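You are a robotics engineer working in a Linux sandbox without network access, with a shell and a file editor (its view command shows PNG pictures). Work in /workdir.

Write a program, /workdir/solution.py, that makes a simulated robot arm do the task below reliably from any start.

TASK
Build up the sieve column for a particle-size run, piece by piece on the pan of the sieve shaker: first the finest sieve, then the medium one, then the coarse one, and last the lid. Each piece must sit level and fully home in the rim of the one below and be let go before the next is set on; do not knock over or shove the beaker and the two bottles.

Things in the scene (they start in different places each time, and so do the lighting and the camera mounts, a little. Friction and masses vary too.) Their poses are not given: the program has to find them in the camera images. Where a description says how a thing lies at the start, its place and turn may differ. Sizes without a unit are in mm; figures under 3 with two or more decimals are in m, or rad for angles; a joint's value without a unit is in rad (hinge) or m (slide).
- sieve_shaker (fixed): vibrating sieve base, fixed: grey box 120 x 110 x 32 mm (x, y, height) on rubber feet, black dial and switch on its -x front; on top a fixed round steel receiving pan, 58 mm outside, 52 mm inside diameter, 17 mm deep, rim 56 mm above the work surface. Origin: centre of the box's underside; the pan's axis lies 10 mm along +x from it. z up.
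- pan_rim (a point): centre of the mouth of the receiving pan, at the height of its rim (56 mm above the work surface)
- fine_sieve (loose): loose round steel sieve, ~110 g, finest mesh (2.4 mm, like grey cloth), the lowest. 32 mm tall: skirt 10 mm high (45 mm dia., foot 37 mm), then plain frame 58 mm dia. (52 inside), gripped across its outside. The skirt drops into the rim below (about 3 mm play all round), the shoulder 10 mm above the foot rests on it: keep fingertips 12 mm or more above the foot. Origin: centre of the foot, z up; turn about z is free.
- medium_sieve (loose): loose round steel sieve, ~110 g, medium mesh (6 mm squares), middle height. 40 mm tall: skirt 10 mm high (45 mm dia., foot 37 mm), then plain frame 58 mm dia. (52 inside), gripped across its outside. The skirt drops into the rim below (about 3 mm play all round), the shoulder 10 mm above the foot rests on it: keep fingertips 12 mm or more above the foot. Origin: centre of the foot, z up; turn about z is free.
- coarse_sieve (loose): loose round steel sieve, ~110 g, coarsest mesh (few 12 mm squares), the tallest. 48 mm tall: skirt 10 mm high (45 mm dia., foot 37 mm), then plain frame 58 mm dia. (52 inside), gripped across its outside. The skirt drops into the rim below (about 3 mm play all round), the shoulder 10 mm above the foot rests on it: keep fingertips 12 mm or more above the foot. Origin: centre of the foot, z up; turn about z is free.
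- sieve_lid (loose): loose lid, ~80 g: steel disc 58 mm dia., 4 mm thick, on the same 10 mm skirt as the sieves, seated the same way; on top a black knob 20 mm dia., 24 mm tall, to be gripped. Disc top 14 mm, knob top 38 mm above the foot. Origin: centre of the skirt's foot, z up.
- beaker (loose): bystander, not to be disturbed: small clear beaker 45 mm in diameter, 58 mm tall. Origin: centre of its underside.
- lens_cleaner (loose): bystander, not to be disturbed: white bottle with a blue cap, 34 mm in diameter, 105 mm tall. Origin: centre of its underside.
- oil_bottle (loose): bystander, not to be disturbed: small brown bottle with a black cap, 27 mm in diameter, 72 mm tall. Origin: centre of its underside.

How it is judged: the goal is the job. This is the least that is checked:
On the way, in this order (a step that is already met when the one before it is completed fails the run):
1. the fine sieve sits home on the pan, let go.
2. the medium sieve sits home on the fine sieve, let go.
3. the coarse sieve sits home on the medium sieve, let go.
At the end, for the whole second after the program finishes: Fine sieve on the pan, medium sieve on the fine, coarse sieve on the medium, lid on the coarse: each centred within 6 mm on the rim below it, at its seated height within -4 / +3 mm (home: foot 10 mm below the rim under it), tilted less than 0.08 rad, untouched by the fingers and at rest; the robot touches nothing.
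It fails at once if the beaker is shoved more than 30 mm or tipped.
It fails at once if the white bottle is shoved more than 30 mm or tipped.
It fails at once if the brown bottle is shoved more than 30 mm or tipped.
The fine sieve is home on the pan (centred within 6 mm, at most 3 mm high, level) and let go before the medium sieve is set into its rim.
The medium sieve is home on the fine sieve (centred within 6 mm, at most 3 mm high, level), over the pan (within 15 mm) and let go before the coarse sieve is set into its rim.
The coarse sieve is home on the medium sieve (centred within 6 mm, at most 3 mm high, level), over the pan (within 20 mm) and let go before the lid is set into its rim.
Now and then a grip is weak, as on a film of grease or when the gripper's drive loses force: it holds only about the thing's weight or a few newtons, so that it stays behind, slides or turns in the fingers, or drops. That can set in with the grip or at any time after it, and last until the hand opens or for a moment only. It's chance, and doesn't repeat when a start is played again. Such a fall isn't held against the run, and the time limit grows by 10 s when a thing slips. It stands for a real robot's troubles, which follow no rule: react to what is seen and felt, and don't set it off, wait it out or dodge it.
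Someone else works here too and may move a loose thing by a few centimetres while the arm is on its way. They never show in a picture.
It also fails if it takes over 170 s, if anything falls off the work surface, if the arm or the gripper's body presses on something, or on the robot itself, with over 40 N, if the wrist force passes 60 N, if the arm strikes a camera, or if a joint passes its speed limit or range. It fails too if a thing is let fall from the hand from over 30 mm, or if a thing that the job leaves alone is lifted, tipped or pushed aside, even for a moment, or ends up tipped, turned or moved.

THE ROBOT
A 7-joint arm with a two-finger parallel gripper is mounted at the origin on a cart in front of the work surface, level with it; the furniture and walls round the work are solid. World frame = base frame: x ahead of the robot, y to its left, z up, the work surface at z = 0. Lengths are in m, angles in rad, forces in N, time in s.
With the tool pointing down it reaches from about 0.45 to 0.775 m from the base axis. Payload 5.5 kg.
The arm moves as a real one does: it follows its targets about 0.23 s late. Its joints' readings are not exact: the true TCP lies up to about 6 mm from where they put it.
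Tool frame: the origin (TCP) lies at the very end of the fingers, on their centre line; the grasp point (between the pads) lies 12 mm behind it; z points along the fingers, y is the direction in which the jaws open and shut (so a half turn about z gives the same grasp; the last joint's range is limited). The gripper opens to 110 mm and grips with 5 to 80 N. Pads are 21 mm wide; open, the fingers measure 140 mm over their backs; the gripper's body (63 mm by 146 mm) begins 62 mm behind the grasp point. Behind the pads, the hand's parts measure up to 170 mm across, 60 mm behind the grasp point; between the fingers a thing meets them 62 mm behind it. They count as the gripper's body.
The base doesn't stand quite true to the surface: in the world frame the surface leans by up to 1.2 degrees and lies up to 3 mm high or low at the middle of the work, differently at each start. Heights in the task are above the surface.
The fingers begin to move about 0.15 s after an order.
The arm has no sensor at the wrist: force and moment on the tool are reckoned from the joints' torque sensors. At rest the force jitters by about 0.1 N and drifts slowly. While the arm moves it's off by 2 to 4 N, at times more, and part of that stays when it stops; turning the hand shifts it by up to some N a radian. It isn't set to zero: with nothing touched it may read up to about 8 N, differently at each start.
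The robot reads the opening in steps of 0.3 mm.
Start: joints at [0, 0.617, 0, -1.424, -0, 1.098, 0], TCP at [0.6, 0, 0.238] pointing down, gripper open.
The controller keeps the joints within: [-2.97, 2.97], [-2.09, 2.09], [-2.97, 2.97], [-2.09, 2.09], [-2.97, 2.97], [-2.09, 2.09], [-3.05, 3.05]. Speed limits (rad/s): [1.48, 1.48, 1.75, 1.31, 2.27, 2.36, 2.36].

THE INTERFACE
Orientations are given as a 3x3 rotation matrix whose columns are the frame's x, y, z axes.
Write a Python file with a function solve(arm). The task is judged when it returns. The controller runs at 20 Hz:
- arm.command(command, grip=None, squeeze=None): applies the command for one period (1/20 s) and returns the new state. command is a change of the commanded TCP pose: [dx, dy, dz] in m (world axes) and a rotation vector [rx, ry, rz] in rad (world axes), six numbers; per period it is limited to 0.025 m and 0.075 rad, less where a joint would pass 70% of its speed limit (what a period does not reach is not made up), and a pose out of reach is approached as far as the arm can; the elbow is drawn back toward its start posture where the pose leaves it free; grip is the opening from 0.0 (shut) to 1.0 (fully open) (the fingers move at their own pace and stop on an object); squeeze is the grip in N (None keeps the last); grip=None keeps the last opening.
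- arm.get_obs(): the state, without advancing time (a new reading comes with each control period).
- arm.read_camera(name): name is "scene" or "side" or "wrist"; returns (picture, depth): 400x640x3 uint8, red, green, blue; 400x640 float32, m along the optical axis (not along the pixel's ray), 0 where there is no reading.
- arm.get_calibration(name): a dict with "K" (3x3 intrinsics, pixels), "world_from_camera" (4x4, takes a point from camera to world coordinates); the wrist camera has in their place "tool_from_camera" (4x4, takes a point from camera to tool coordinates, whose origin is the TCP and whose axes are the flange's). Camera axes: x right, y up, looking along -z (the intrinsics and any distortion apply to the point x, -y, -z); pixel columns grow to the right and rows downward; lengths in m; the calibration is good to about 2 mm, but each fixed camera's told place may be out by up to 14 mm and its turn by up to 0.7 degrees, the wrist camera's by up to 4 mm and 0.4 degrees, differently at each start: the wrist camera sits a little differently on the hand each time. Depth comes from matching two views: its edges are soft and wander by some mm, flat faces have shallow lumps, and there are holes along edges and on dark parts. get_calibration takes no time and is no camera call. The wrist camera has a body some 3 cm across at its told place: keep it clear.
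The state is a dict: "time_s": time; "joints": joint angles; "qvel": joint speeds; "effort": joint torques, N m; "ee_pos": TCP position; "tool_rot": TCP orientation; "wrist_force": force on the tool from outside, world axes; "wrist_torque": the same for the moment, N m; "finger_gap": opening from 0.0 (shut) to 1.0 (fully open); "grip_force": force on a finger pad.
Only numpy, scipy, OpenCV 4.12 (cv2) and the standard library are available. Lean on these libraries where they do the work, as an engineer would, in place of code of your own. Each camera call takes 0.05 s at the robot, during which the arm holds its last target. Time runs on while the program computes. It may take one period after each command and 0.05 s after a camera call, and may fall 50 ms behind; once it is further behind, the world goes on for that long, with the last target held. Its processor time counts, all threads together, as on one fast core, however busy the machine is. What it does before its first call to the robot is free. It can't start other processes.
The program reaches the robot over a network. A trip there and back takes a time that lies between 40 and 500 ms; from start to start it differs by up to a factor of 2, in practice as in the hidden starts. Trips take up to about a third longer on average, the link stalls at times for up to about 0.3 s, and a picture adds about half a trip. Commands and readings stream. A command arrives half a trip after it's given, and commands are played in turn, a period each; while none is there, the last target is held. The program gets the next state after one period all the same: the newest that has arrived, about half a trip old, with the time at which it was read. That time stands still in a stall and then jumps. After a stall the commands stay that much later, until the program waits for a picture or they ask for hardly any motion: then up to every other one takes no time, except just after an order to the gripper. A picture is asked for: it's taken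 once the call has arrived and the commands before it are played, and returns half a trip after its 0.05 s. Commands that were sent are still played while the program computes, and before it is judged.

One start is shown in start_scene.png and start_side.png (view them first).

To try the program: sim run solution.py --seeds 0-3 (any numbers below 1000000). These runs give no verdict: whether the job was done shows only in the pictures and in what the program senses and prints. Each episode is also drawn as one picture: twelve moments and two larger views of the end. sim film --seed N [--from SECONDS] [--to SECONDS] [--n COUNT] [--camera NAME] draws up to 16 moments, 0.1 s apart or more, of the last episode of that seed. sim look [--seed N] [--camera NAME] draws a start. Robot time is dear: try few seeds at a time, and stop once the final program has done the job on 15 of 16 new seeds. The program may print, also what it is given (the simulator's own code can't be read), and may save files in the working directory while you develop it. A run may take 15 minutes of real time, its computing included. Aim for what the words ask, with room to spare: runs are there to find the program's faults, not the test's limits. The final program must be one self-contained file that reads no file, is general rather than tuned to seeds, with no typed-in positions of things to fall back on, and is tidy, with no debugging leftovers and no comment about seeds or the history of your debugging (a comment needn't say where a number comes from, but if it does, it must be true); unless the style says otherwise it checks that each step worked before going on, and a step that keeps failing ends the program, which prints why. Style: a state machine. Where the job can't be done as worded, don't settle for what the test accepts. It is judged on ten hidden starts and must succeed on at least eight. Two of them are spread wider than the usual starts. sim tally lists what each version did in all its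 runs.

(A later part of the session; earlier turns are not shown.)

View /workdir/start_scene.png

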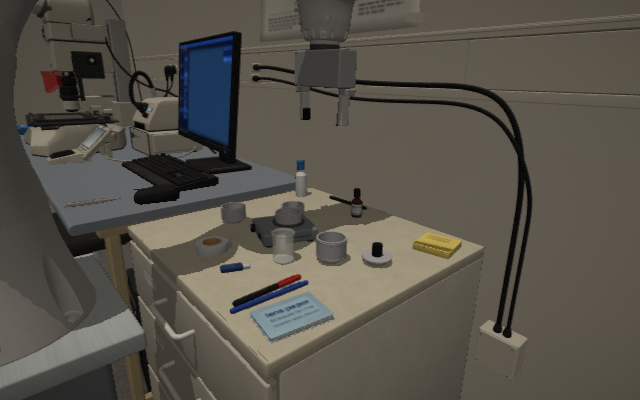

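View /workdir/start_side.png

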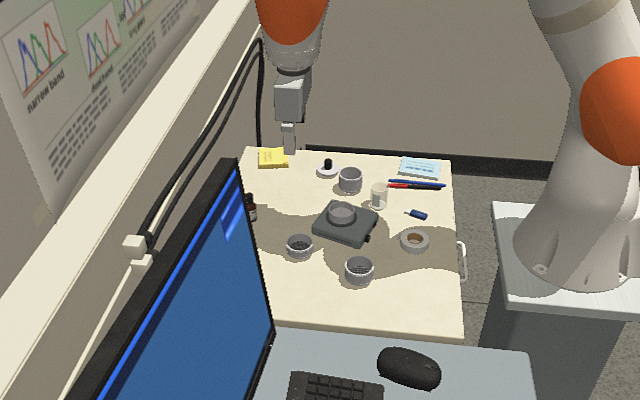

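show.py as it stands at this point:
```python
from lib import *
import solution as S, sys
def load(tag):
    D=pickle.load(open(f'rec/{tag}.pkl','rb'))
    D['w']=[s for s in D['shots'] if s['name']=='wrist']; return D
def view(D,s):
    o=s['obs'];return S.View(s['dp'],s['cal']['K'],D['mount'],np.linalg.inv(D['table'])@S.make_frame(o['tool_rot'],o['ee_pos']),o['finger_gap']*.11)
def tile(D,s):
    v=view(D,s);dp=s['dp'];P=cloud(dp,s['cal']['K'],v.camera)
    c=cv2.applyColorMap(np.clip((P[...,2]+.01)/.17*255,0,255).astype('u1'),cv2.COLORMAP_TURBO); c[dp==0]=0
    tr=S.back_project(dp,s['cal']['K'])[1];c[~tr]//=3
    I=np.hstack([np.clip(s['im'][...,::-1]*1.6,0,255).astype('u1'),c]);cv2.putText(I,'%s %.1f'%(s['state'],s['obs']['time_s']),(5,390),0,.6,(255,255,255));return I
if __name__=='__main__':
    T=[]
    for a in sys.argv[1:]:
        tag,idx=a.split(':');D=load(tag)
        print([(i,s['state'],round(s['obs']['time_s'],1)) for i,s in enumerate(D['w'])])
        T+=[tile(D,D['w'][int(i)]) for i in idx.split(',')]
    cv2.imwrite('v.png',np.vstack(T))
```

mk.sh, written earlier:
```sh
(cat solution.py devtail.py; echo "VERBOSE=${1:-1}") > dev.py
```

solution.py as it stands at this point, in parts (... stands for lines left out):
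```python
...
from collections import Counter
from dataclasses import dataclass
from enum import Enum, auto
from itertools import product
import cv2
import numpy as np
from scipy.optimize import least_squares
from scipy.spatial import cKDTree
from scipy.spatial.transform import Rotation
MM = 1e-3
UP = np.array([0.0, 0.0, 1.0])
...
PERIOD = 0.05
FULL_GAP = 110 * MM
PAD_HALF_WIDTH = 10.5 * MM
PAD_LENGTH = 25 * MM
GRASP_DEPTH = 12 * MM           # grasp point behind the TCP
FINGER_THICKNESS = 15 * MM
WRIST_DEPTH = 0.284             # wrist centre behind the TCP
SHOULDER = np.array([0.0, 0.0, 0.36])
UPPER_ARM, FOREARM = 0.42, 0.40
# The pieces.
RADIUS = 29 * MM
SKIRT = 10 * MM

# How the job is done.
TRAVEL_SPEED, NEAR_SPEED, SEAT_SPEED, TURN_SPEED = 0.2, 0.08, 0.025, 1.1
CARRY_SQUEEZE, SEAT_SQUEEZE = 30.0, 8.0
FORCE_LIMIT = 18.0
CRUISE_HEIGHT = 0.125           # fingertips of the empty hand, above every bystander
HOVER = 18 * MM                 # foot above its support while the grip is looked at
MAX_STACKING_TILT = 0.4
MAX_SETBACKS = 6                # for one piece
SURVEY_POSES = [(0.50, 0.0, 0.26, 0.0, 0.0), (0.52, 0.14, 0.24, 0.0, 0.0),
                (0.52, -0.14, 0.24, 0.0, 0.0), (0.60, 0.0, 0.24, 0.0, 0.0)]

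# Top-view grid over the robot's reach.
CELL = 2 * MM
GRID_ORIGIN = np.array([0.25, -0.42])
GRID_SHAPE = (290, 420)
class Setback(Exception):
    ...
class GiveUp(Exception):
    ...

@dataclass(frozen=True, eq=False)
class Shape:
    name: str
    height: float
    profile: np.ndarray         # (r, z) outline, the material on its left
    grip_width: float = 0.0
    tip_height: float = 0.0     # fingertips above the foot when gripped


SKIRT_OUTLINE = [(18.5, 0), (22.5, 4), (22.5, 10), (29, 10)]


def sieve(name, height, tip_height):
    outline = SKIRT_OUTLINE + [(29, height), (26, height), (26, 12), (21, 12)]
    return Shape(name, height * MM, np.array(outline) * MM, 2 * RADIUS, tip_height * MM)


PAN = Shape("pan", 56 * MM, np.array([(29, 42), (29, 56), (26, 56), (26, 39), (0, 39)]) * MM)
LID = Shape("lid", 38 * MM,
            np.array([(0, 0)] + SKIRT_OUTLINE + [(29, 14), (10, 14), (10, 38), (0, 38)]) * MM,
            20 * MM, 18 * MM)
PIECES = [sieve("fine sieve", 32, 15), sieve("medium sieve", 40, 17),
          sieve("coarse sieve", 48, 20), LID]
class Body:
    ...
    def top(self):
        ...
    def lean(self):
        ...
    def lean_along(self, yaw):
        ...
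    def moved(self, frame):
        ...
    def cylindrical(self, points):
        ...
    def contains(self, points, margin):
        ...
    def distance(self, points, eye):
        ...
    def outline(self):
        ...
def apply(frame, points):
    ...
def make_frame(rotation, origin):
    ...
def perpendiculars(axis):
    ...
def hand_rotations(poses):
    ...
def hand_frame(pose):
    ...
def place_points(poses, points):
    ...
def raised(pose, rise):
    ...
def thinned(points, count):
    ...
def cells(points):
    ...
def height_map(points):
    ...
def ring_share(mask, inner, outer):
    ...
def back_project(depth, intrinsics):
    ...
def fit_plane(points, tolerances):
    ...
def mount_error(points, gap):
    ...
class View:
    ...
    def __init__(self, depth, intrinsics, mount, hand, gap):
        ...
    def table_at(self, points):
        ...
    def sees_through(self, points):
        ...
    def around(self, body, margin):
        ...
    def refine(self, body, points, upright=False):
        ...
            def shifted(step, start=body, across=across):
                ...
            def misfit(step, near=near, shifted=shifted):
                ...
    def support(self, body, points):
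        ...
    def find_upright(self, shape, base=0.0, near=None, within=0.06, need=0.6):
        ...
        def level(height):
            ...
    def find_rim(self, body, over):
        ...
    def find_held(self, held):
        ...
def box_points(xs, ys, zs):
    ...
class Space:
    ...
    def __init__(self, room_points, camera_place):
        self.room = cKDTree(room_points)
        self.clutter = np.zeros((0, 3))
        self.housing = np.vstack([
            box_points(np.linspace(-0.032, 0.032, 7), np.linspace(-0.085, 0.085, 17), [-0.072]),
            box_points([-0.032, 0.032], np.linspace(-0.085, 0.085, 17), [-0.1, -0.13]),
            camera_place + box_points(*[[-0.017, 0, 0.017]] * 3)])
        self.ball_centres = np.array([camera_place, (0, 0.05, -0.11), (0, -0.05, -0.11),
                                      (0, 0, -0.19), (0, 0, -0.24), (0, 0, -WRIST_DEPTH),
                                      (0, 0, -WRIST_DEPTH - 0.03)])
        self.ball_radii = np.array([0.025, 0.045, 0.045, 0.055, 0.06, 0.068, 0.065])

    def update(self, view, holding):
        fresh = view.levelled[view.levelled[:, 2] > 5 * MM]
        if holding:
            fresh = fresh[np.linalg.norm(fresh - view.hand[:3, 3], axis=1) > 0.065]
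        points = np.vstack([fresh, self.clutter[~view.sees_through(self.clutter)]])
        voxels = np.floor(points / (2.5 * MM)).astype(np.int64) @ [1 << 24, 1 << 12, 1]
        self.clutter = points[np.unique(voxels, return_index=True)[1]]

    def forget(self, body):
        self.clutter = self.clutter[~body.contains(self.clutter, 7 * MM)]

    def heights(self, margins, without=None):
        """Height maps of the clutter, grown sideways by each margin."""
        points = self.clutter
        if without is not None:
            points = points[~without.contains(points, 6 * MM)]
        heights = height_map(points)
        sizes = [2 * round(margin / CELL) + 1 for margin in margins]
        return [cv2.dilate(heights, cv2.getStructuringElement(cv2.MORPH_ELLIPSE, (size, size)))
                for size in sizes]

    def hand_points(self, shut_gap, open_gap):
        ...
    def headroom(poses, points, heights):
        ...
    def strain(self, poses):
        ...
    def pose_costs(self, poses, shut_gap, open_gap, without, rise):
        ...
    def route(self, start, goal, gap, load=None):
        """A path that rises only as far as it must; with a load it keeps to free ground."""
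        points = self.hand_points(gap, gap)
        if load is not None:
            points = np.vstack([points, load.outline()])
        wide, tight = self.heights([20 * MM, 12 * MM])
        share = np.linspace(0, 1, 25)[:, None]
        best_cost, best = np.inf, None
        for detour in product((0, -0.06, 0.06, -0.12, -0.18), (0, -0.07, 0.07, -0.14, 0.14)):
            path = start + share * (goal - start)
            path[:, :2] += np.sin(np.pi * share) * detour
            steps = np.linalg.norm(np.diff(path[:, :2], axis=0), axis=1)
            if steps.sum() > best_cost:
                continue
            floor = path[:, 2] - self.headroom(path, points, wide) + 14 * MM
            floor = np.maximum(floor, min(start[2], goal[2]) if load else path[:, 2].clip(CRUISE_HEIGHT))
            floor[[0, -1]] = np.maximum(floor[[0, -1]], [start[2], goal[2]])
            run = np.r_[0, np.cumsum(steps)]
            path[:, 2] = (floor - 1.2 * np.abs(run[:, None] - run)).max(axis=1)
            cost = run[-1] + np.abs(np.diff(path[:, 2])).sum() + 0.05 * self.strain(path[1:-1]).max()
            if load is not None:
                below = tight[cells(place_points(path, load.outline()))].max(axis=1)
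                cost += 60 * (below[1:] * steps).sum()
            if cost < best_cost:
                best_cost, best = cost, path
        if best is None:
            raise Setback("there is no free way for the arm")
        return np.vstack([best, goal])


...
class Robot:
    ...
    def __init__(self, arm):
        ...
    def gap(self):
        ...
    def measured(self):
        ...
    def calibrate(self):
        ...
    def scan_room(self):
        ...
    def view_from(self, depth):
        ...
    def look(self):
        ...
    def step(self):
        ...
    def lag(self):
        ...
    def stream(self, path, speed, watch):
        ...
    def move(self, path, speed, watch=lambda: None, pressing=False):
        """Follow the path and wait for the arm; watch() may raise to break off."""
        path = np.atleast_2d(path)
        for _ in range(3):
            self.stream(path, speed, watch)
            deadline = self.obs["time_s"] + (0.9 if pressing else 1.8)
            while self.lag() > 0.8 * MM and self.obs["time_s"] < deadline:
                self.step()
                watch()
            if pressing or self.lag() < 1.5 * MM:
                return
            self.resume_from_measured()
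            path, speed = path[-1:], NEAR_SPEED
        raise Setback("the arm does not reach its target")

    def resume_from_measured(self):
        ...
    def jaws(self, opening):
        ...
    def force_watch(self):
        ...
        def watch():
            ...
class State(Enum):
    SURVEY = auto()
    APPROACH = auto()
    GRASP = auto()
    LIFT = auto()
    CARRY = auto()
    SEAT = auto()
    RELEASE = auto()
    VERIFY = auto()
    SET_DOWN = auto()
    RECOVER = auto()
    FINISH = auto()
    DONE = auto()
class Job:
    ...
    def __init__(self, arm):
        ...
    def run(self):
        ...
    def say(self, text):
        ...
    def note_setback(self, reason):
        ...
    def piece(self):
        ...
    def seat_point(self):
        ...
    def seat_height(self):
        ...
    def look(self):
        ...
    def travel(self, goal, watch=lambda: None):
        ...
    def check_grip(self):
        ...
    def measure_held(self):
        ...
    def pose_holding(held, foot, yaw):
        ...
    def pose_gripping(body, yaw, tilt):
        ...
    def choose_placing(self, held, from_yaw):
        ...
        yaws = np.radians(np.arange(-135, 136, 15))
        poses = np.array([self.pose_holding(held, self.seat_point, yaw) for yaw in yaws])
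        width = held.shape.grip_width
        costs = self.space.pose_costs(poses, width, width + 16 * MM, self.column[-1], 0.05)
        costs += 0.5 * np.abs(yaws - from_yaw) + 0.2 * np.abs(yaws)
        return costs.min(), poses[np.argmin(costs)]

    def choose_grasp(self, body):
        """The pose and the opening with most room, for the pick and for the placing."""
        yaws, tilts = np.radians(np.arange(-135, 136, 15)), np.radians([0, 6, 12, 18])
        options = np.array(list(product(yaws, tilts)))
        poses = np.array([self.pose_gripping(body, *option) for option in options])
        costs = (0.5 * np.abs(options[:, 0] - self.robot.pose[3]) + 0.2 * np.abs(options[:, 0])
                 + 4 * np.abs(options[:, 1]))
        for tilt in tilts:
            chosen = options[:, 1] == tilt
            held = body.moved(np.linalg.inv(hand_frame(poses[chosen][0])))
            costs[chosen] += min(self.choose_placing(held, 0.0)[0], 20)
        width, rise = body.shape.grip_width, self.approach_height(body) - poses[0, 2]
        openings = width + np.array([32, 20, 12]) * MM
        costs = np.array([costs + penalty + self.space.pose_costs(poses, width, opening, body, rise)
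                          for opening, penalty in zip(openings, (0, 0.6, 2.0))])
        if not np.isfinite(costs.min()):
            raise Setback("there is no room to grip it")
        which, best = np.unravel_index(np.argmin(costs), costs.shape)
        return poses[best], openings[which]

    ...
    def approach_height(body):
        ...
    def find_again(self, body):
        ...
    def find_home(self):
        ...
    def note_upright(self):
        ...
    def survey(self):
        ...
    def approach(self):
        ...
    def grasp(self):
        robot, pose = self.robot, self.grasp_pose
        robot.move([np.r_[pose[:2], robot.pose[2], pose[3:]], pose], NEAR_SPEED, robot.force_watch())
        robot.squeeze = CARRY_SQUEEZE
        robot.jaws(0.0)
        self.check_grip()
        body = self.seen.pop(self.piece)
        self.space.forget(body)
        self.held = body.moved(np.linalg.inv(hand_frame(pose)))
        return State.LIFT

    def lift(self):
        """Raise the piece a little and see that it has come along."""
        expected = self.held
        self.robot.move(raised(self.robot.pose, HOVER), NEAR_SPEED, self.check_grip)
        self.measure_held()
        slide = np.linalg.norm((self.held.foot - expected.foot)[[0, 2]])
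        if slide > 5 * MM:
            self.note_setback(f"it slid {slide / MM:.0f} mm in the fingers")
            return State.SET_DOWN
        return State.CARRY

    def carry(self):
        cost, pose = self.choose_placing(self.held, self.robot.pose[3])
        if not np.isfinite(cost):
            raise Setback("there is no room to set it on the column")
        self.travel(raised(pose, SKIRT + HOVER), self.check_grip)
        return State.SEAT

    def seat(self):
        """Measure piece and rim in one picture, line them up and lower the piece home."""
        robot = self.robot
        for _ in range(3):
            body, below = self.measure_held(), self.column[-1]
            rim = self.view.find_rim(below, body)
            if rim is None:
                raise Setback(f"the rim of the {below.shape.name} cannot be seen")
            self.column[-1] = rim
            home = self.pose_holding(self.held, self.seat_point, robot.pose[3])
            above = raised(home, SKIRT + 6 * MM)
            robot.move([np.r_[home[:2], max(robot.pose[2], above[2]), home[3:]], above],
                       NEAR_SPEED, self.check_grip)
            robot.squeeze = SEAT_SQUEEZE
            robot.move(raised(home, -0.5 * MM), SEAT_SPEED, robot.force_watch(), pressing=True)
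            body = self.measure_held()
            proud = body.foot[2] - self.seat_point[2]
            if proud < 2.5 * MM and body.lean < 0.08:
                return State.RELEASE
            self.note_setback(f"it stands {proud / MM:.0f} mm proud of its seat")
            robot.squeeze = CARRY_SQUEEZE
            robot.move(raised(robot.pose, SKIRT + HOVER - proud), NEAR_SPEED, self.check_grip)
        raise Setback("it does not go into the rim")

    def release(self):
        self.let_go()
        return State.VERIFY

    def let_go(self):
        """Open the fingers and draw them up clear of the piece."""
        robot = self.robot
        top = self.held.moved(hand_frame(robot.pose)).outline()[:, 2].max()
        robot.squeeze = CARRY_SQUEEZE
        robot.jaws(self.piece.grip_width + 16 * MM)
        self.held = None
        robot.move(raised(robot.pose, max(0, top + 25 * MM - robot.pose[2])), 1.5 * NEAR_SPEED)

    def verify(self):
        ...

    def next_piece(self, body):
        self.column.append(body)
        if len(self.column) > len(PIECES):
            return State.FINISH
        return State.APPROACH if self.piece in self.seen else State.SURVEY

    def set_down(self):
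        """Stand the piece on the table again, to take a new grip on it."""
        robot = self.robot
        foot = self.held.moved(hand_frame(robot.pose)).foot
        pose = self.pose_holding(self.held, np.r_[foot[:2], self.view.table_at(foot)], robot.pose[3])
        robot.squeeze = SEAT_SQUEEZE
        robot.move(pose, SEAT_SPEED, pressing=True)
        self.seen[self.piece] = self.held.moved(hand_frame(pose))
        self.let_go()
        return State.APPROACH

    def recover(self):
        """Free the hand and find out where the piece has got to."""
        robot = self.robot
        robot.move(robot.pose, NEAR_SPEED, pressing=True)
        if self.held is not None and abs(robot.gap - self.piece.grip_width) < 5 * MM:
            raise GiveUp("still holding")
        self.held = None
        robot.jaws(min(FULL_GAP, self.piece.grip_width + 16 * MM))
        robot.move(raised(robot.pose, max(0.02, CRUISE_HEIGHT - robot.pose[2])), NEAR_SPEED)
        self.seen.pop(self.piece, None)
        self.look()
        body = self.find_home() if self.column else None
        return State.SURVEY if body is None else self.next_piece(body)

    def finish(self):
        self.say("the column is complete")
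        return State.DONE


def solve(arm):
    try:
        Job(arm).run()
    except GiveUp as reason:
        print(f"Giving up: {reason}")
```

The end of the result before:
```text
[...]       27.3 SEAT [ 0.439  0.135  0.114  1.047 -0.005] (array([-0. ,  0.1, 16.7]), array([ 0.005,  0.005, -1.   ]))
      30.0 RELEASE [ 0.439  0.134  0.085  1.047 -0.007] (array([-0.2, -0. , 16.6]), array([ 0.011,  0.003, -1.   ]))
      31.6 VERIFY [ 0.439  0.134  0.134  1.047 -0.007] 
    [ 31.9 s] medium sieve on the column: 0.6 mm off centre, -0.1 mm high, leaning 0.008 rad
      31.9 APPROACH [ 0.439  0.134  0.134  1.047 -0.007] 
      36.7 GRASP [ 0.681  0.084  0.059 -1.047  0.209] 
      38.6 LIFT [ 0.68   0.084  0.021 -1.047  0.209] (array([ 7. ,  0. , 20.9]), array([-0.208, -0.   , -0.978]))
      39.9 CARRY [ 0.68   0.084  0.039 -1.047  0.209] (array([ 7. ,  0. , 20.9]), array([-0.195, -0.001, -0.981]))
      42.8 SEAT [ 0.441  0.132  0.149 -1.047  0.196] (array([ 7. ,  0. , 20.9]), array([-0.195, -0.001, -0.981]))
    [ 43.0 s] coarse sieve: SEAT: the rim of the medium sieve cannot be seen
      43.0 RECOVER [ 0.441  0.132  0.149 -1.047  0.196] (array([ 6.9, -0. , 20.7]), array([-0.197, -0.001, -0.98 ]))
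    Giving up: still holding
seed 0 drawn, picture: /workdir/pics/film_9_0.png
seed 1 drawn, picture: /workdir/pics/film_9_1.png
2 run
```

```bash
cd /workdir; python3 - <<'E'
from show import *
D=load('92951')
for st,c,g,sq,o in D['log']:
    t=o['time_s']
    if 8.5<t<9.9 or 15<t<17.6 or 48.3<t<50.4: print(st,'%.2f'%t,'dz %.2f'%(c[2]*1e3),sq,'z %.2f'%(o['ee_pos'][2]*1e3),o['wrist_force'].round(1),'%.1f %.1f'%(o['grip_force'],o['finger_gap']*110))
E
python3 show.py 41639:-1
```

View /workdir/v.png

```text
GRASP 8.51 dz 0.00 30.0 z 21.93 [ 2.1  3.7 -4.9] 0.0 89.9
GRASP 8.56 dz 0.00 30.0 z 20.53 [ 1.6  3.9 -4.6] 0.0 89.9
GRASP 8.61 dz 0.00 30.0 z 19.54 [ 1.7  3.1 -5.2] 0.0 89.9
GRASP 8.65 dz 0.00 30.0 z 18.95 [ 1.5  3.1 -4.9] 0.0 89.9
GRASP 8.70 dz 0.00 30.0 z 18.47 [ 1.4  3.2 -4.8] 0.0 89.9
GRASP 8.75 dz 0.00 30.0 z 18.14 [ 1.7  3.3 -5.1] 0.0 89.9
GRASP 8.79 dz 0.00 30.0 z 17.98 [ 1.7  3.2 -4.8] 0.0 89.9
GRASP 8.87 dz 0.00 30.0 z 17.77 [ 1.6  3.4 -4.8] 0.0 89.9
GRASP 8.91 dz 0.00 30.0 z 17.70 [ 1.7  3.3 -4.8] 0.0 89.9
GRASP 8.95 dz 0.00 30.0 z 17.66 [ 1.5  3.3 -4.8] 0.0 89.9
GRASP 8.98 dz 0.00 30.0 z 17.64 [ 1.5  3.2 -4.6] 0.0 89.9
GRASP 9.06 dz 0.00 30.0 z 17.60 [ 1.4  3.2 -4.8] 0.0 89.9
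GRASP 9.11 dz 0.00 30.0 z 17.60 [ 1.3  3.  -4.8] 0.0 88.3
GRASP 9.16 dz 0.00 30.0 z 17.58 [ 1.4  3.1 -4.8] 0.0 75.9
GRASP 9.21 dz 0.00 30.0 z 17.57 [ 2.3  2.2 -3.7] 2.5 57.8
GRASP 9.23 dz 0.00 30.0 z 17.58 [ 1.1  3.1 -4. ] 30.0 57.2
GRASP 9.31 dz 0.00 30.0 z 17.57 [ 1.2  3.  -3.9] 30.0 57.2
GRASP 9.35 dz 0.00 30.0 z 17.57 [ 1.2  3.  -3.9] 30.0 57.2
GRASP 9.41 dz 0.00 30.0 z 17.57 [ 1.1  3.1 -3.8] 30.0 57.2
GRASP 9.45 dz 0.00 30.0 z 17.57 [ 1.2  3.1 -3.8] 30.0 57.2
LIFT 9.45 dz 0.10 30.0 z 17.57 [ 1.2  3.1 -3.8] 30.0 57.2
LIFT 9.56 dz 0.47 30.0 z 17.57 [ 1.2  3.1 -3.8] 30.0 57.2
LIFT 9.62 dz 1.14 30.0 z 17.57 [ 1.2  3.  -3.8] 30.0 57.2
LIFT 9.66 dz 2.00 30.0 z 17.57 [ 1.1  2.9 -3.8] 30.0 57.2
LIFT 9.70 dz 2.81 30.0 z 17.57 [ 1.1  3.  -3.7] 30.0 57.2
LIFT 9.75 dz 3.24 30.0 z 17.57 [ 1.1  2.9 -4.1] 30.0 57.2
LIFT 9.81 dz 3.09 30.0 z 17.61 [ 1.3  3.  -5.8] 30.0 57.2
LIFT 9.86 dz 2.43 30.0 z 17.73 [ 1.2  3.2 -5.8] 30.0 57.2
SEAT 15.02 dz 0.00 30.0 z 76.46 [ 1.6  3.2 -6.7] 30.0 57.2
SEAT 15.07 dz -0.03 8.0 z 76.26 [ 1.5  3.  -6.5] 30.0 57.2
SEAT 15.10 dz -0.15 8.0 z 76.17 [ 1.5  3.1 -6.4] 30.0 57.2
SEAT 15.17 dz -0.36 8.0 z 76.02 [ 1.1  2.9 -6.3] 30.0 57.2
SEAT 15.22 dz -0.62 8.0 z 76.00 [ 1.2  2.9 -6.1] 7.8 57.5
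SEAT 15.26 dz -0.89 8.0 z 75.97 [ 1.2  2.8 -6.2] 8.0 57.5
SEAT 15.32 dz -1.10 8.0 z 75.94 [ 1.3  2.7 -6.1] 8.0 57.5
SEAT 15.36 dz -1.22 8.0 z 75.90 [ 1.3  2.7 -6.3] 8.0 57.5
SEAT 15.41 dz -1.25 8.0 z 75.85 [ 1.2  2.7 -6.3] 8.0 57.5
SEAT 15.47 dz -1.25 8.0 z 75.66 [ 1.   2.7 -6.2] 8.0 57.5
SEAT 15.52 dz -1.25 8.0 z 75.38 [ 0.8  2.4 -6.1] 8.0 57.5
SEAT 15.56 dz -1.25 8.0 z 75.02 [ 1.1  2.1 -6.2] 8.0 57.5
SEAT 15.62 dz -1.25 8.0 z 74.28 [ 2.1  2.4 -5.9] 8.0 57.5
SEAT 15.67 dz -1.25 8.0 z 73.47 [ 2.5  2.8 -6.9] 8.0 57.5
SEAT 15.71 dz -1.22 8.0 z 72.67 [ 3.1  3.5 -6. ] 8.0 57.5
SEAT 15.77 dz -1.13 8.0 z 71.46 [ 2.7  3.4 -6.7] 8.0 57.5
SEAT 15.81 dz -0.94 8.0 z 70.53 [ 2.3  3.4 -6.9] 8.0 57.5
SEAT 15.87 dz -0.68 8.0 z 69.20 [ 1.5  3.8 -6.4] 8.0 57.5
SEAT 15.90 dz -0.41 8.0 z 68.37 [ 1.4  4.  -6.6] 8.0 57.5
SEAT 15.97 dz -0.19 8.0 z 66.77 [ 1.8  4.6 -6.5] 8.0 57.5
SEAT 16.02 dz -0.06 8.0 z 65.58 [ 1.5  4.5 -6.4] 8.0 57.5
SEAT 16.07 dz -0.01 8.0 z 64.39 [ 1.6  4.4 -6.5] 8.0 57.5
SEAT 16.09 dz 0.00 8.0 z 63.83 [ 1.5  4.8 -6.5] 8.0 57.5
SEAT 16.17 dz 0.00 8.0 z 62.29 [ 1.5  4.4 -6.8] 8.0 57.5
SEAT 16.22 dz 0.00 8.0 z 61.47 [ 1.4  4.2 -6.3] 8.0 57.5
SEAT 16.25 dz 0.00 8.0 z 61.03 [ 1.4  4.  -5.8] 8.0 57.5
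SEAT 16.32 dz 0.00 8.0 z 60.35 [ 0.8  4.1 -5.8] 8.0 57.5
SEAT 16.37 dz 0.00 8.0 z 60.06 [-0.6  4.4  0.6] 8.0 57.5
RELEASE 16.82 dz 0.00 30.0 z 59.88 [-2.4  4.7 10.8] 8.0 57.5
RELEASE 16.87 dz 0.00 30.0 z 59.85 [-2.   4.6 10. ] 8.0 57.5
RELEASE 16.92 dz 0.00 30.0 z 59.83 [-2.2  4.5 10.8] 8.0 57.5
RELEASE 16.98 dz 0.00 30.0 z 59.89 [-2.4  4.5 13.3] 30.0 57.2
RELEASE 17.02 dz 0.00 30.0 z 59.86 [-2.5  4.5 12.4] 30.0 57.2
RELEASE 17.07 dz 0.00 30.0 z 59.90 [-2.6  4.6 12.5] 30.0 57.2
RELEASE 17.12 dz 0.00 30.0 z 59.82 [ 0.4  4.  -5.2] 0.0 60.0
RELEASE 17.15 dz 0.00 30.0 z 59.66 [ 0.7  3.8 -4.9] 0.0 65.4
RELEASE 17.23 dz 0.00 30.0 z 59.46 [ 1.   3.7 -4.9] 0.0 72.1
RELEASE 17.27 dz 0.00 30.0 z 59.44 [ 1.   3.8 -5. ] 0.0 73.4
RELEASE 17.31 dz 0.16 30.0 z 59.45 [ 0.9  3.8 -5. ] 0.0 73.7
RELEASE 17.38 dz 0.71 30.0 z 59.42 [ 1.   3.7 -4.9] 0.0 74.0
RELEASE 17.43 dz 1.71 30.0 z 59.42 [ 1.   3.7 -4.9] 0.0 74.0
RELEASE 17.48 dz 3.00 30.0 z 59.41 [ 1.   3.8 -5. ] 0.0 74.0
RELEASE 17.52 dz 4.29 30.0 z 59.42 [ 0.9  3.6 -5. ] 0.0 74.0
RELEASE 17.56 dz 5.29 30.0 z 59.44 [ 0.9  3.5 -5.2] 0.0 74.0
SEAT 48.33 dz -0.15 8.0 z 133.14 [ 3.5  1.9 -6.1] 30.0 56.5
SEAT 48.35 dz -0.36 8.0 z 133.10 [ 3.5  2.  -6. ] 30.0 56.5
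SEAT 48.42 dz -0.62 8.0 z 133.01 [ 3.7  2.1 -6.1] 30.0 56.5
SEAT 48.46 dz -0.89 8.0 z 132.98 [ 3.7  1.9 -6. ] 8.0 56.8
SEAT 48.52 dz -1.10 8.0 z 132.93 [ 3.7  2.  -6. ] 8.0 56.8
SEAT 48.57 dz -1.22 8.0 z 132.90 [ 3.8  2.  -5.9] 8.0 56.8
SEAT 48.63 dz -1.25 8.0 z 132.83 [ 3.6  2.1 -6.1] 8.0 56.2
SEAT 48.66 dz -1.25 8.0 z 132.73 [ 3.8  2.3 -5.8] 8.0 56.2
SEAT 48.73 dz -1.25 8.0 z 132.32 [ 4.1  2.7 -5.6] 8.0 56.2
SEAT 48.77 dz -1.25 8.0 z 131.93 [ 4.5  2.7 -5.8] 8.0 56.2
SEAT 48.83 dz -1.25 8.0 z 131.28 [ 3.9  3.2 -5.4] 8.0 56.2
SEAT 48.88 dz -1.25 8.0 z 130.47 [ 3.8  3.3 -5.2] 8.0 56.2
SEAT 48.92 dz -1.22 8.0 z 129.70 [ 4.1  3.4 -6. ] 8.0 56.2
SEAT 48.98 dz -1.13 8.0 z 128.48 [ 4.1  3.6 -5.7] 8.0 56.2
SEAT 49.01 dz -0.94 8.0 z 127.73 [ 4.2  3.5 -5. ] 8.0 56.2
SEAT 49.08 dz -0.68 8.0 z 126.20 [ 3.8  3.1 -4.9] 8.0 56.2
SEAT 49.12 dz -0.41 8.0 z 124.99 [ 3.1  2.7 -4.9] 8.0 56.2
SEAT 49.17 dz -0.19 8.0 z 123.80 [ 2.5  3.3 -4.8] 8.0 56.2
SEAT 49.23 dz -0.06 8.0 z 122.60 [ 2.8  3.8 -5.1] 8.0 56.2
SEAT 49.27 dz -0.01 8.0 z 121.39 [ 3.1  3.3 -5.3] 8.0 56.2
SEAT 49.30 dz 0.00 8.0 z 120.83 [ 3.2  2.8 -5.4] 8.0 56.2
SEAT 49.37 dz 0.00 8.0 z 119.47 [ 3.7  3.1 -5.4] 8.0 56.2
SEAT 49.42 dz 0.00 8.0 z 118.70 [1.6 3.9 9.2] 8.0 56.2
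SEAT 49.47 dz 0.00 8.0 z 118.34 [ 0.5  4.  11.9] 8.0 56.2
RECOVER 49.52 dz 0.00 8.0 z 117.88 [ 0.8  3.8 11.8] 8.0 56.2
RECOVER 49.57 dz 0.00 8.0 z 117.62 [ 1.2  3.6 11.6] 8.0 56.2
RECOVER 49.60 dz 0.00 8.0 z 117.48 [ 1.4  3.7 11.5] 8.0 56.2
RECOVER 49.67 dz 0.00 8.0 z 117.24 [ 1.7  3.5 11.3] 8.0 56.2
RECOVER 49.72 dz 0.00 8.0 z 117.15 [ 1.7  3.7 11.5] 8.0 56.2
RECOVER 49.77 dz 0.00 8.0 z 117.07 [ 1.8  3.5 11.6] 8.0 56.2
RECOVER 49.83 dz 0.00 8.0 z 117.05 [ 1.8  3.5 11.9] 8.0 56.2
RECOVER 49.88 dz 0.00 8.0 z 117.01 [ 1.7  3.4 12.4] 8.0 56.2
[(0, None, 0.1), (1, 'SURVEY', 2.5), (2, 'APPROACH', 5.5), (3, 'APPROACH', 7.2), (4, 'LIFT', 10.2), (5, 'SEAT', 12.1), (6, 'SEAT', 14.6), (7, 'VERIFY', 16.6), (8, 'APPROACH', 19.6), (9, 'APPROACH', 21.3), (10, 'LIFT', 24.4), (11, 'SEAT', 27.5), (12, 'SEAT', 30.0), (13, 'VERIFY', 31.9), (14, 'APPROACH', 35.1), (15, 'APPROACH', 36.7), (16, 'LIFT', 39.9), (17, 'SEAT', 43.0)]
```

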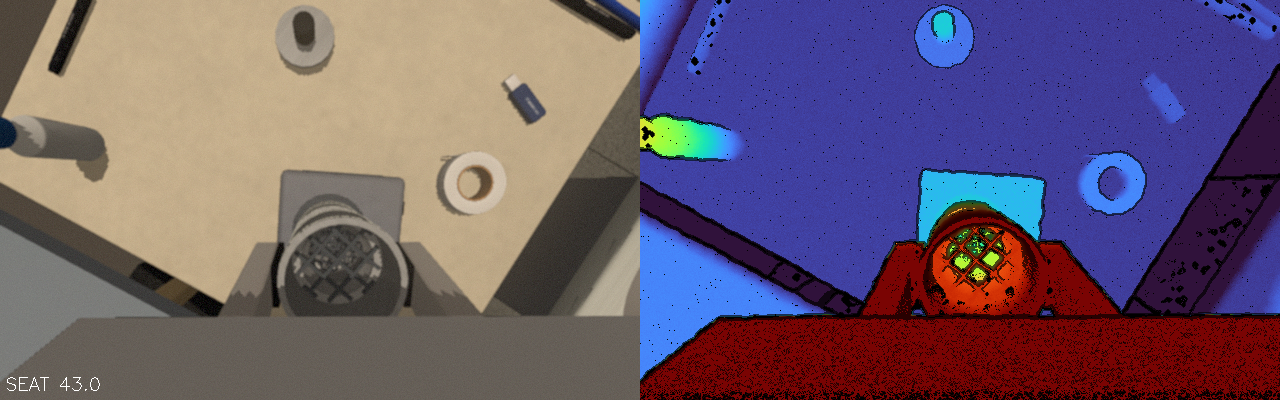

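```bash
cd /workdir; python3 - <<'E'
s=open('solution.py').read()
def rep(a,b):
    global s
    assert s.count(a)==1,a
    s=s.replace(a,b)
def between(a,b,new):
    global s
    i=s.index(a);j=s.index(b,i);s=s[:i]+new+s[j:]
rep("30.0, 8.0","30.0, 5.0")
rep("FORCE_LIMIT = 18.0","TOUCH_FORCE, FORCE_LIMIT = 3.0, 20.0")
rep("HOVER = 18 * MM                 # foot above its support while the grip is looked at","TRIAL_LIFT = 15 * MM            # after which the grip is looked at")
rep('''fingertips above the foot when gripped
''','''fingertips above the foot when gripped

    @property
    def carry_clearance(self):
        """Room under the foot, so that a piece sliding in the fingers strikes nothing."""
        return self.height - self.tip_height + 4 * MM
''')
rep('''        if load is not None:
            points = np.vstack([points, load.outline()])
''','''        margin = 14 * MM
        if load is not None:
            points = np.vstack([points, load.outline() + (load.shape.carry_clearance - margin) * UP])
''')
rep("wide) + 14 * MM","wide) + margin")
rep("raised(self.robot.pose, HOVER)","raised(self.robot.pose, TRIAL_LIFT)")
rep("raised(pose, SKIRT + HOVER)","raised(pose, SKIRT + self.piece.carry_clearance)")
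rep('''        self.clutter = np.zeros((0, 3))
''','''        self.clutter = np.zeros((0, 3))
        self.ground = np.zeros(GRID_SHAPE, np.uint8)
''')
rep('''    def update(self, view, holding):
''','''    def update(self, view, holding):
        self.ground[cells(view.levelled[np.abs(view.levelled[:, 2]) < 2 * MM])] = 1
''')
rep('''    def heights(self''','''    def free_spots(self):
        """Places on bare table, well away from its edges and from everything on it."""
        ground = cv2.morphologyEx(self.ground, cv2.MORPH_CLOSE, np.ones((5, 5), np.uint8))
        ground[height_map(self.clutter) > 0] = 0
        room = cv2.distanceTransform(ground, cv2.DIST_L2, 5)[::8, ::8] * CELL
        return np.argwhere(room > RADIUS + 14 * MM) * 8 * CELL + GRID_ORIGIN

    def heights(self''')
between("    def seat(self):","    def release(self):",'''    def seat(self):
        """Line the piece up with the rim under it and lower it home."""
        robot = self.robot
        body = self.measure_held()
        # A leaning hand hides the rim; it then stays where it was last measured.
        self.column[-1] = self.view.find_rim(self.column[-1], body) or self.column[-1]
        home = self.pose_holding(self.held, self.seat_point, robot.pose[3])
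        above = raised(home, SKIRT + 6 * MM)
        robot.move([np.r_[home[:2], max(robot.pose[2], above[2]), home[3:]], above],
                   NEAR_SPEED, self.check_grip)
        self.lower_to_touch(home)
        body = self.measure_held()
        proud = body.foot[2] - self.seat_point[2]
        if proud < 2.5 * MM and body.lean < 0.08:
            return State.RELEASE
        self.note_setback(f"it stands {proud / MM:.0f} mm proud, leaning {body.lean:.2f} rad")
        robot.squeeze = CARRY_SQUEEZE
        robot.move(raised(robot.pose, SKIRT + self.piece.carry_clearance - proud), NEAR_SPEED,
                   self.check_grip)
        return State.SEAT

    def lower_to_touch(self, pose):
        """Lower the piece until it is felt to rest; the light grip limits the force."""
        robot = self.robot
        robot.squeeze = SEAT_SQUEEZE
        rest, watch = robot.obs["wrist_force"][2], robot.force_watch()
        for extra in (0.0, 1 * MM, 2 * MM):
            robot.move(raised(pose, -extra), SEAT_SPEED, watch, pressing=True)
            self.check_grip()
            if robot.obs["wrist_force"][2] - rest > TOUCH_FORCE:
                return

''')
rep('''        robot.squeeze = CARRY_SQUEEZE
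        robot.jaws(self.piece.grip_width + 16 * MM)''','''        robot.jaws(self.piece.grip_width + 16 * MM)''')
rep('''            while self.lag() > 0.8 * MM and''','''            while self.lag() > (0.3 if pressing else 0.8) * MM and''')
between("    def set_down(self):","    def finish(self):",'''    def set_down(self):
        """Stand the piece on the table again, to take a new grip on it."""
        robot = self.robot
        body = self.held.moved(hand_frame(robot.pose))
        pose = self.pose_holding(self.held, np.r_[body.foot[:2], 0.0], robot.pose[3])
        blocked = self.space.headroom(pose, self.held.outline(), self.space.heights([4 * MM])[0]) < -2 * MM
        if blocked or abs(pose[4] - robot.pose[4]) > 0.2 or body.foot[2] > 2 * TRIAL_LIFT:
            pose = self.choose_parking(body)
            self.travel(raised(pose, self.piece.carry_clearance), self.check_grip)
            body = self.measure_held()
        foot = np.r_[body.foot[:2], self.view.table_at(body.foot)]
        pose = self.pose_holding(self.held, foot, pose[3])
        robot.move(raised(pose, 5 * MM), NEAR_SPEED, self.check_grip)
        self.lower_to_touch(pose)
        self.seen[self.piece] = self.held.moved(hand_frame(pose))
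        self.let_go()
        return State.APPROACH

    def recover(self):
        """Free the hand and find out where the piece has got to."""
        robot = self.robot
        robot.squeeze = CARRY_SQUEEZE
        if self.held is None:
            robot.jaws(max(robot.opening, self.piece.grip_width + 16 * MM))
        robot.move(raised(robot.pose, 10 * MM), NEAR_SPEED)
        if self.held is not None and robot.gap > 5 * MM:
            self.held = self.look().find_held(self.held) or self.held
            return State.SET_DOWN
        self.held = None
        robot.move(raised(robot.pose, max(0.0, CRUISE_HEIGHT - robot.pose[2])), TRAVEL_SPEED)
        robot.jaws(FULL_GAP)
        self.seen.pop(self.piece, None)
        self.look()
        if not self.column:
            return State.SURVEY
        body = self.find_home()
        if body is not None:
            return self.next_piece(body)
        self.note_upright()
        return State.APPROACH if self.piece in self.seen else State.SURVEY

''')
rep('''    def choose_grasp(self''','''    def choose_parking(self, body):
        """The nearest good pose in which to stand the held piece on the table."""
        spots = self.space.free_spots()
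        spots = spots[np.argsort(np.linalg.norm(spots - body.foot[:2], axis=1))[:40]]
        upright = [self.pose_holding(self.held, np.zeros(3), yaw) for yaw in np.radians(np.arange(-120, 121, 20))]
        poses = np.array([pose + np.r_[spot, 0, 0, 0] for spot, pose in product(spots, upright)])
        if len(poses):
            width = body.shape.grip_width
            costs = (self.space.pose_costs(poses, width, width + 16 * MM, None, 0.08)
                     + 10 * np.linalg.norm(poses[:, :2] - self.robot.pose[:2], axis=1)
                     + 0.5 * np.abs(poses[:, 3] - self.robot.pose[3]))
            if np.isfinite(costs.min()):
                return poses[np.argmin(costs)]
        raise GiveUp(f"there is nowhere to put the {body.shape.name} down")

    def choose_grasp(self''')
open('solution.py','w').write(s)
E
sh mk.sh 0; sim run dev.py --seeds 0-5
```

```text
seed 0: ran (81.26 s, 4.16 s of it while the program computed)
  peaks (forces smoothed over 0.04 s; joint_speed as a share of its limit): {'wrist_N': 12.13, 'joint_speed': 0.53}
  printed:
    tag 92951
    mount [-1.5  1.   1.8]
    [ 20.3 s] fine sieve on the column: 0.4 mm off centre, +0.1 mm high, leaning 0.002 rad
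    [ 38.8 s] medium sieve on the column: 0.7 mm off centre, -0.2 mm high, leaning 0.011 rad
    [ 57.3 s] coarse sieve on the column: 0.5 mm off centre, -0.2 mm high, leaning 0.009 rad
    [ 79.7 s] lid on the column: 0.8 mm off centre, -0.1 mm high, leaning 0.013 rad
    [ 79.7 s] the column is complete
seed 1: ran (67.87 s, 3.92 s of it while the program computed)
  peaks (forces smoothed over 0.04 s; joint_speed as a share of its limit): {'wrist_N': 11.1, 'joint_speed': 0.47}
  printed:
    tag 41639
    mount [-1.  -3.   1.2]
    [ 17.2 s] fine sieve on the column: 0.3 mm off centre, +0.4 mm high, leaning 0.001 rad
    [ 33.8 s] medium sieve on the column: 0.5 mm off centre, +0.0 mm high, leaning 0.006 rad
    [ 52.1 s] coarse sieve on the column: 0.6 mm off centre, -0.0 mm high, leaning 0.003 rad
    [ 66.3 s] lid on the column: 0.4 mm off centre, +0.2 mm high, leaning 0.002 rad
    [ 66.3 s] the column is complete
seed 2: ran (85.48 s, 4.54 s of it while the program computed)
  peaks (forces smoothed over 0.04 s; joint_speed as a share of its limit): {'wrist_N': 12.15, 'joint_speed': 0.51}; upsets: ['fine_sieve was moved 19 mm at 4.9 s']
  printed:
    tag 08307
    mount [-2.6  0.1  0.1]
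    [ 23.2 s] fine sieve on the column: 0.4 mm off centre, +0.1 mm high, leaning 0.007 rad
    [ 51.0 s] medium sieve on the column: 0.5 mm off centre, +0.0 mm high, leaning 0.004 rad
    [ 68.3 s] coarse sieve on the column: 0.5 mm off centre, +0.2 mm high, leaning 0.008 rad
    [ 83.9 s] lid on the column: 0.5 mm off centre, +0.3 mm high, leaning 0.009 rad
    [ 83.9 s] the column is complete
seed 3: ran (74.71 s, 3.67 s of it while the program computed)
  peaks (forces smoothed over 0.04 s; joint_speed as a share of its limit): {'wrist_N': 11.8, 'joint_speed': 0.5}; upsets: ['fine_sieve was moved 25 mm at 1.9 s']
  printed:
    tag 77523
    mount [ 1.1 -0.2  2.7]
    [ 19.8 s] fine sieve on the column: 0.5 mm off centre, +0.0 mm high, leaning 0.002 rad
    [ 37.9 s] medium sieve on the column: 0.4 mm off centre, -0.1 mm high, leaning 0.005 rad
    [ 55.2 s] coarse sieve on the column: 0.7 mm off centre, -0.2 mm high, leaning 0.009 rad
    [ 73.2 s] lid on the column: 0.1 mm off centre, -0.2 mm high, leaning 0.006 rad
    [ 73.2 s] the column is complete
seed 4: ran (75.64 s, 4.27 s of it while the program computed)
  peaks (forces smoothed over 0.04 s; joint_speed as a share of its limit): {'wrist_N': 10.9, 'joint_speed': 0.45}
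  printed:
    tag 39169
    mount [ 1.6 -0.5 -2. ]
    [ 22.4 s] fine sieve on the column: 0.1 mm off centre, +0.2 mm high, leaning 0.000 rad
    [ 36.3 s] medium sieve on the column: 0.2 mm off centre, -0.0 mm high, leaning 0.005 rad
    [ 56.8 s] coarse sieve on the column: 0.3 mm off centre, -0.2 mm high, leaning 0.002 rad
    [ 74.1 s] lid on the column: 0.5 mm off centre, +0.2 mm high, leaning 0.005 rad
    [ 74.1 s] the column is complete
seed 5: ran (69.14 s, 3.77 s of it while the program computed)
  peaks (forces smoothed over 0.04 s; joint_speed as a share of its limit): {'wrist_N': 10.56, 'joint_speed': 0.41}
  printed:
    tag 00167
    mount [ 3.3  0.7 -1.3]
    [ 19.1 s] fine sieve on the column: 0.6 mm off centre, +0.1 mm high, leaning 0.004 rad
    [ 34.4 s] medium sieve on the column: 0.6 mm off centre, -0.1 mm high, leaning 0.007 rad
    [ 50.0 s] coarse sieve on the column: 0.4 mm off centre, -0.0 mm high, leaning 0.008 rad
    [ 67.6 s] lid on the column: 0.3 mm off centre, +0.0 mm high, leaning 0.001 rad
    [ 67.6 s] the column is complete
seed 0 drawn, picture: /workdir/pics/film_15_0.png
seed 1 drawn, picture: /workdir/pics/film_15_1.png
seed 2 drawn, picture: /workdir/pics/film_15_2.png
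seed 3 drawn, picture: /workdir/pics/film_15_3.png
seed 4 drawn, picture: /workdir/pics/film_15_4.png
seed 5 drawn, picture: /workdir/pics/film_15_5.png
6 run
```

View /workdir/pics/film_15_2.png

```bash
cd /workdir; cat > tl.py <<'E'
from show import *
from scipy.spatial.transform import Rotation as R
D=load(sys.argv[1])
for i,s in enumerate(D['w']):
    o=s['obs'];H=o['tool_rot'];print(i,s['state'],s['piece'],'%.1f'%o['time_s'],o['ee_pos'].round(3),'yaw %.2f tilt %.2f'%(np.arctan2(-H[0,1],H[1,1]),np.arctan2(-H[2,0],-H[2,2])),'gap %.0f'%(o['finger_gap']*110),o['joints'][4:].round(2))
E
python3 tl.py 08307
```

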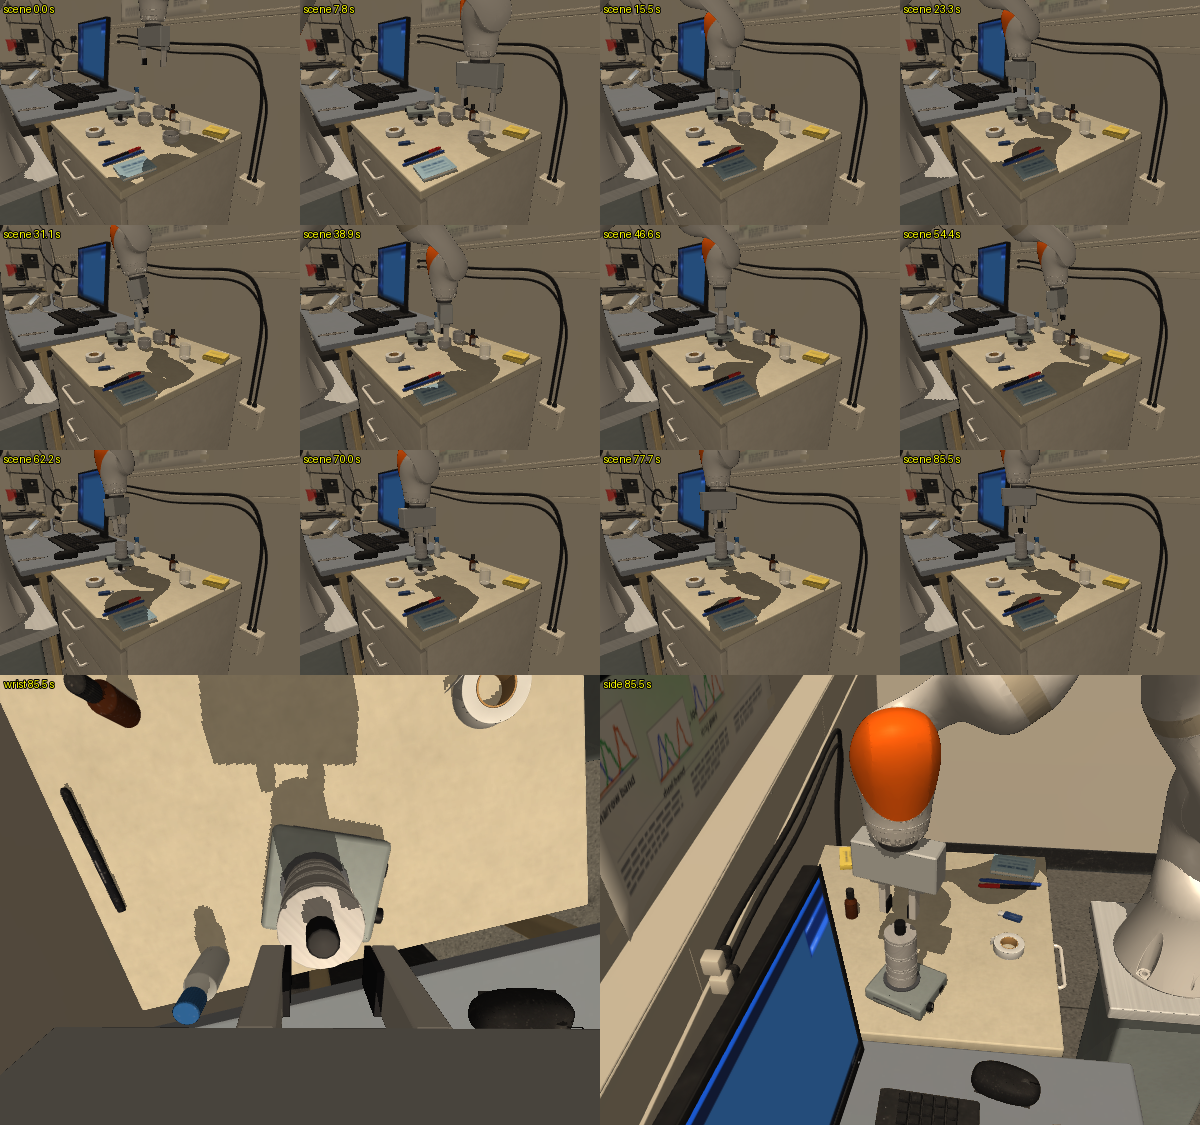

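```text
0 None None 0.2 [0.6   0.    0.238] yaw -0.00 tilt 0.00 gap 110 [0.  1.1 0. ]
1 SURVEY fine sieve 3.0 [ 0.498 -0.003  0.256] yaw 0.00 tilt 0.01 gap 110 [ 0.01  1.01 -0.02]
2 APPROACH fine sieve 6.0 [ 0.516 -0.202  0.119] yaw -0.00 tilt 0.01 gap 90 [ 0.04  0.79 -0.41]
3 APPROACH fine sieve 7.8 [ 0.534 -0.211  0.119] yaw 0.26 tilt 0.01 gap 90 [-0.02  0.82 -0.63]
4 APPROACH fine sieve 9.6 [ 0.535 -0.21   0.038] yaw 0.26 tilt 0.01 gap 90 [-0.01  0.68 -0.64]
5 LIFT fine sieve 13.1 [ 0.534 -0.21   0.024] yaw 0.26 tilt 0.01 gap 58 [ 0.    0.66 -0.65]
6 SEAT fine sieve 16.7 [0.539 0.157 0.09 ] yaw 0.26 tilt 0.01 gap 58 [ 0.03  0.74 -0.  ]
7 SEAT fine sieve 21.0 [0.537 0.158 0.059] yaw 0.26 tilt 0.01 gap 59 [0.01 0.68 0.01]
8 VERIFY fine sieve 23.2 [0.537 0.158 0.102] yaw 0.26 tilt 0.01 gap 74 [0.01 0.76 0.01]
9 APPROACH medium sieve 25.7 [0.558 0.    0.122] yaw 0.52 tilt 0.01 gap 90 [-0.03  0.79 -0.51]
10 APPROACH medium sieve 28.1 [0.556 0.001 0.122] yaw 1.31 tilt 0.01 gap 90 [-0.12  0.79 -1.22]
11 APPROACH medium sieve 33.3 [ 0.555 -0.002  0.122] yaw -2.09 tilt 0.30 gap 90 [0.12 1.03 2.09]
12 APPROACH medium sieve 36.3 [0.556 0.001 0.122] yaw -0.52 tilt 0.00 gap 90 [-0.08  0.79  0.58]
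13 APPROACH medium sieve 38.3 [0.556 0.002 0.049] yaw -0.52 tilt 0.00 gap 90 [-0.06  0.66  0.57]
14 LIFT medium sieve 41.8 [0.556 0.002 0.029] yaw -0.52 tilt 0.00 gap 56 [-0.02  0.62  0.53]
15 SEAT medium sieve 44.4 [0.537 0.157 0.121] yaw -0.52 tilt -0.01 gap 56 [0.  0.8 0.8]
16 SEAT medium sieve 48.7 [0.537 0.159 0.083] yaw -0.52 tilt -0.00 gap 57 [0.01 0.73 0.8 ]
17 VERIFY medium sieve 51.0 [0.537 0.158 0.132] yaw -0.52 tilt -0.00 gap 74 [0.01 0.82 0.8 ]
18 APPROACH coarse sieve 53.5 [0.656 0.018 0.123] yaw -1.05 tilt 0.10 gap 90 [0.02 0.89 1.09]
19 APPROACH coarse sieve 55.3 [0.655 0.02  0.057] yaw -1.05 tilt 0.10 gap 90 [-0.01  0.79  1.12]
20 LIFT coarse sieve 58.9 [0.655 0.02  0.034] yaw -1.05 tilt 0.10 gap 58 [-0.04  0.75  1.15]
21 SEAT coarse sieve 61.6 [0.537 0.157 0.16 ] yaw -1.05 tilt 0.09 gap 58 [-0.06  0.84  1.41]
22 SEAT coarse sieve 66.0 [0.539 0.158 0.117] yaw -1.05 tilt 0.09 gap 59 [-0.07  0.76  1.42]
23 VERIFY coarse sieve 68.3 [0.538 0.158 0.17 ] yaw -1.05 tilt 0.09 gap 74 [-0.07  0.86  1.41]
24 APPROACH lid 70.6 [0.47  0.06  0.122] yaw -1.57 tilt -0.01 gap 52 [0.1  0.67 1.61]
25 APPROACH lid 72.5 [0.471 0.063 0.048] yaw -1.57 tilt -0.01 gap 52 [0.1  0.51 1.61]
26 LIFT lid 76.0 [0.47  0.061 0.031] yaw -1.57 tilt -0.01 gap 19 [0.06 0.47 1.64]
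27 SEAT lid 78.7 [0.538 0.159 0.187] yaw -1.83 tilt -0.01 gap 19 [0.04 0.93 2.09]
28 SEAT lid 81.8 [0.539 0.159 0.153] yaw -1.83 tilt -0.01 gap 20 [0.02 0.86 2.1 ]
29 VERIFY lid 83.9 [0.538 0.159 0.198] yaw -1.83 tilt -0.01 gap 36 [0.01 0.95 2.11]
```

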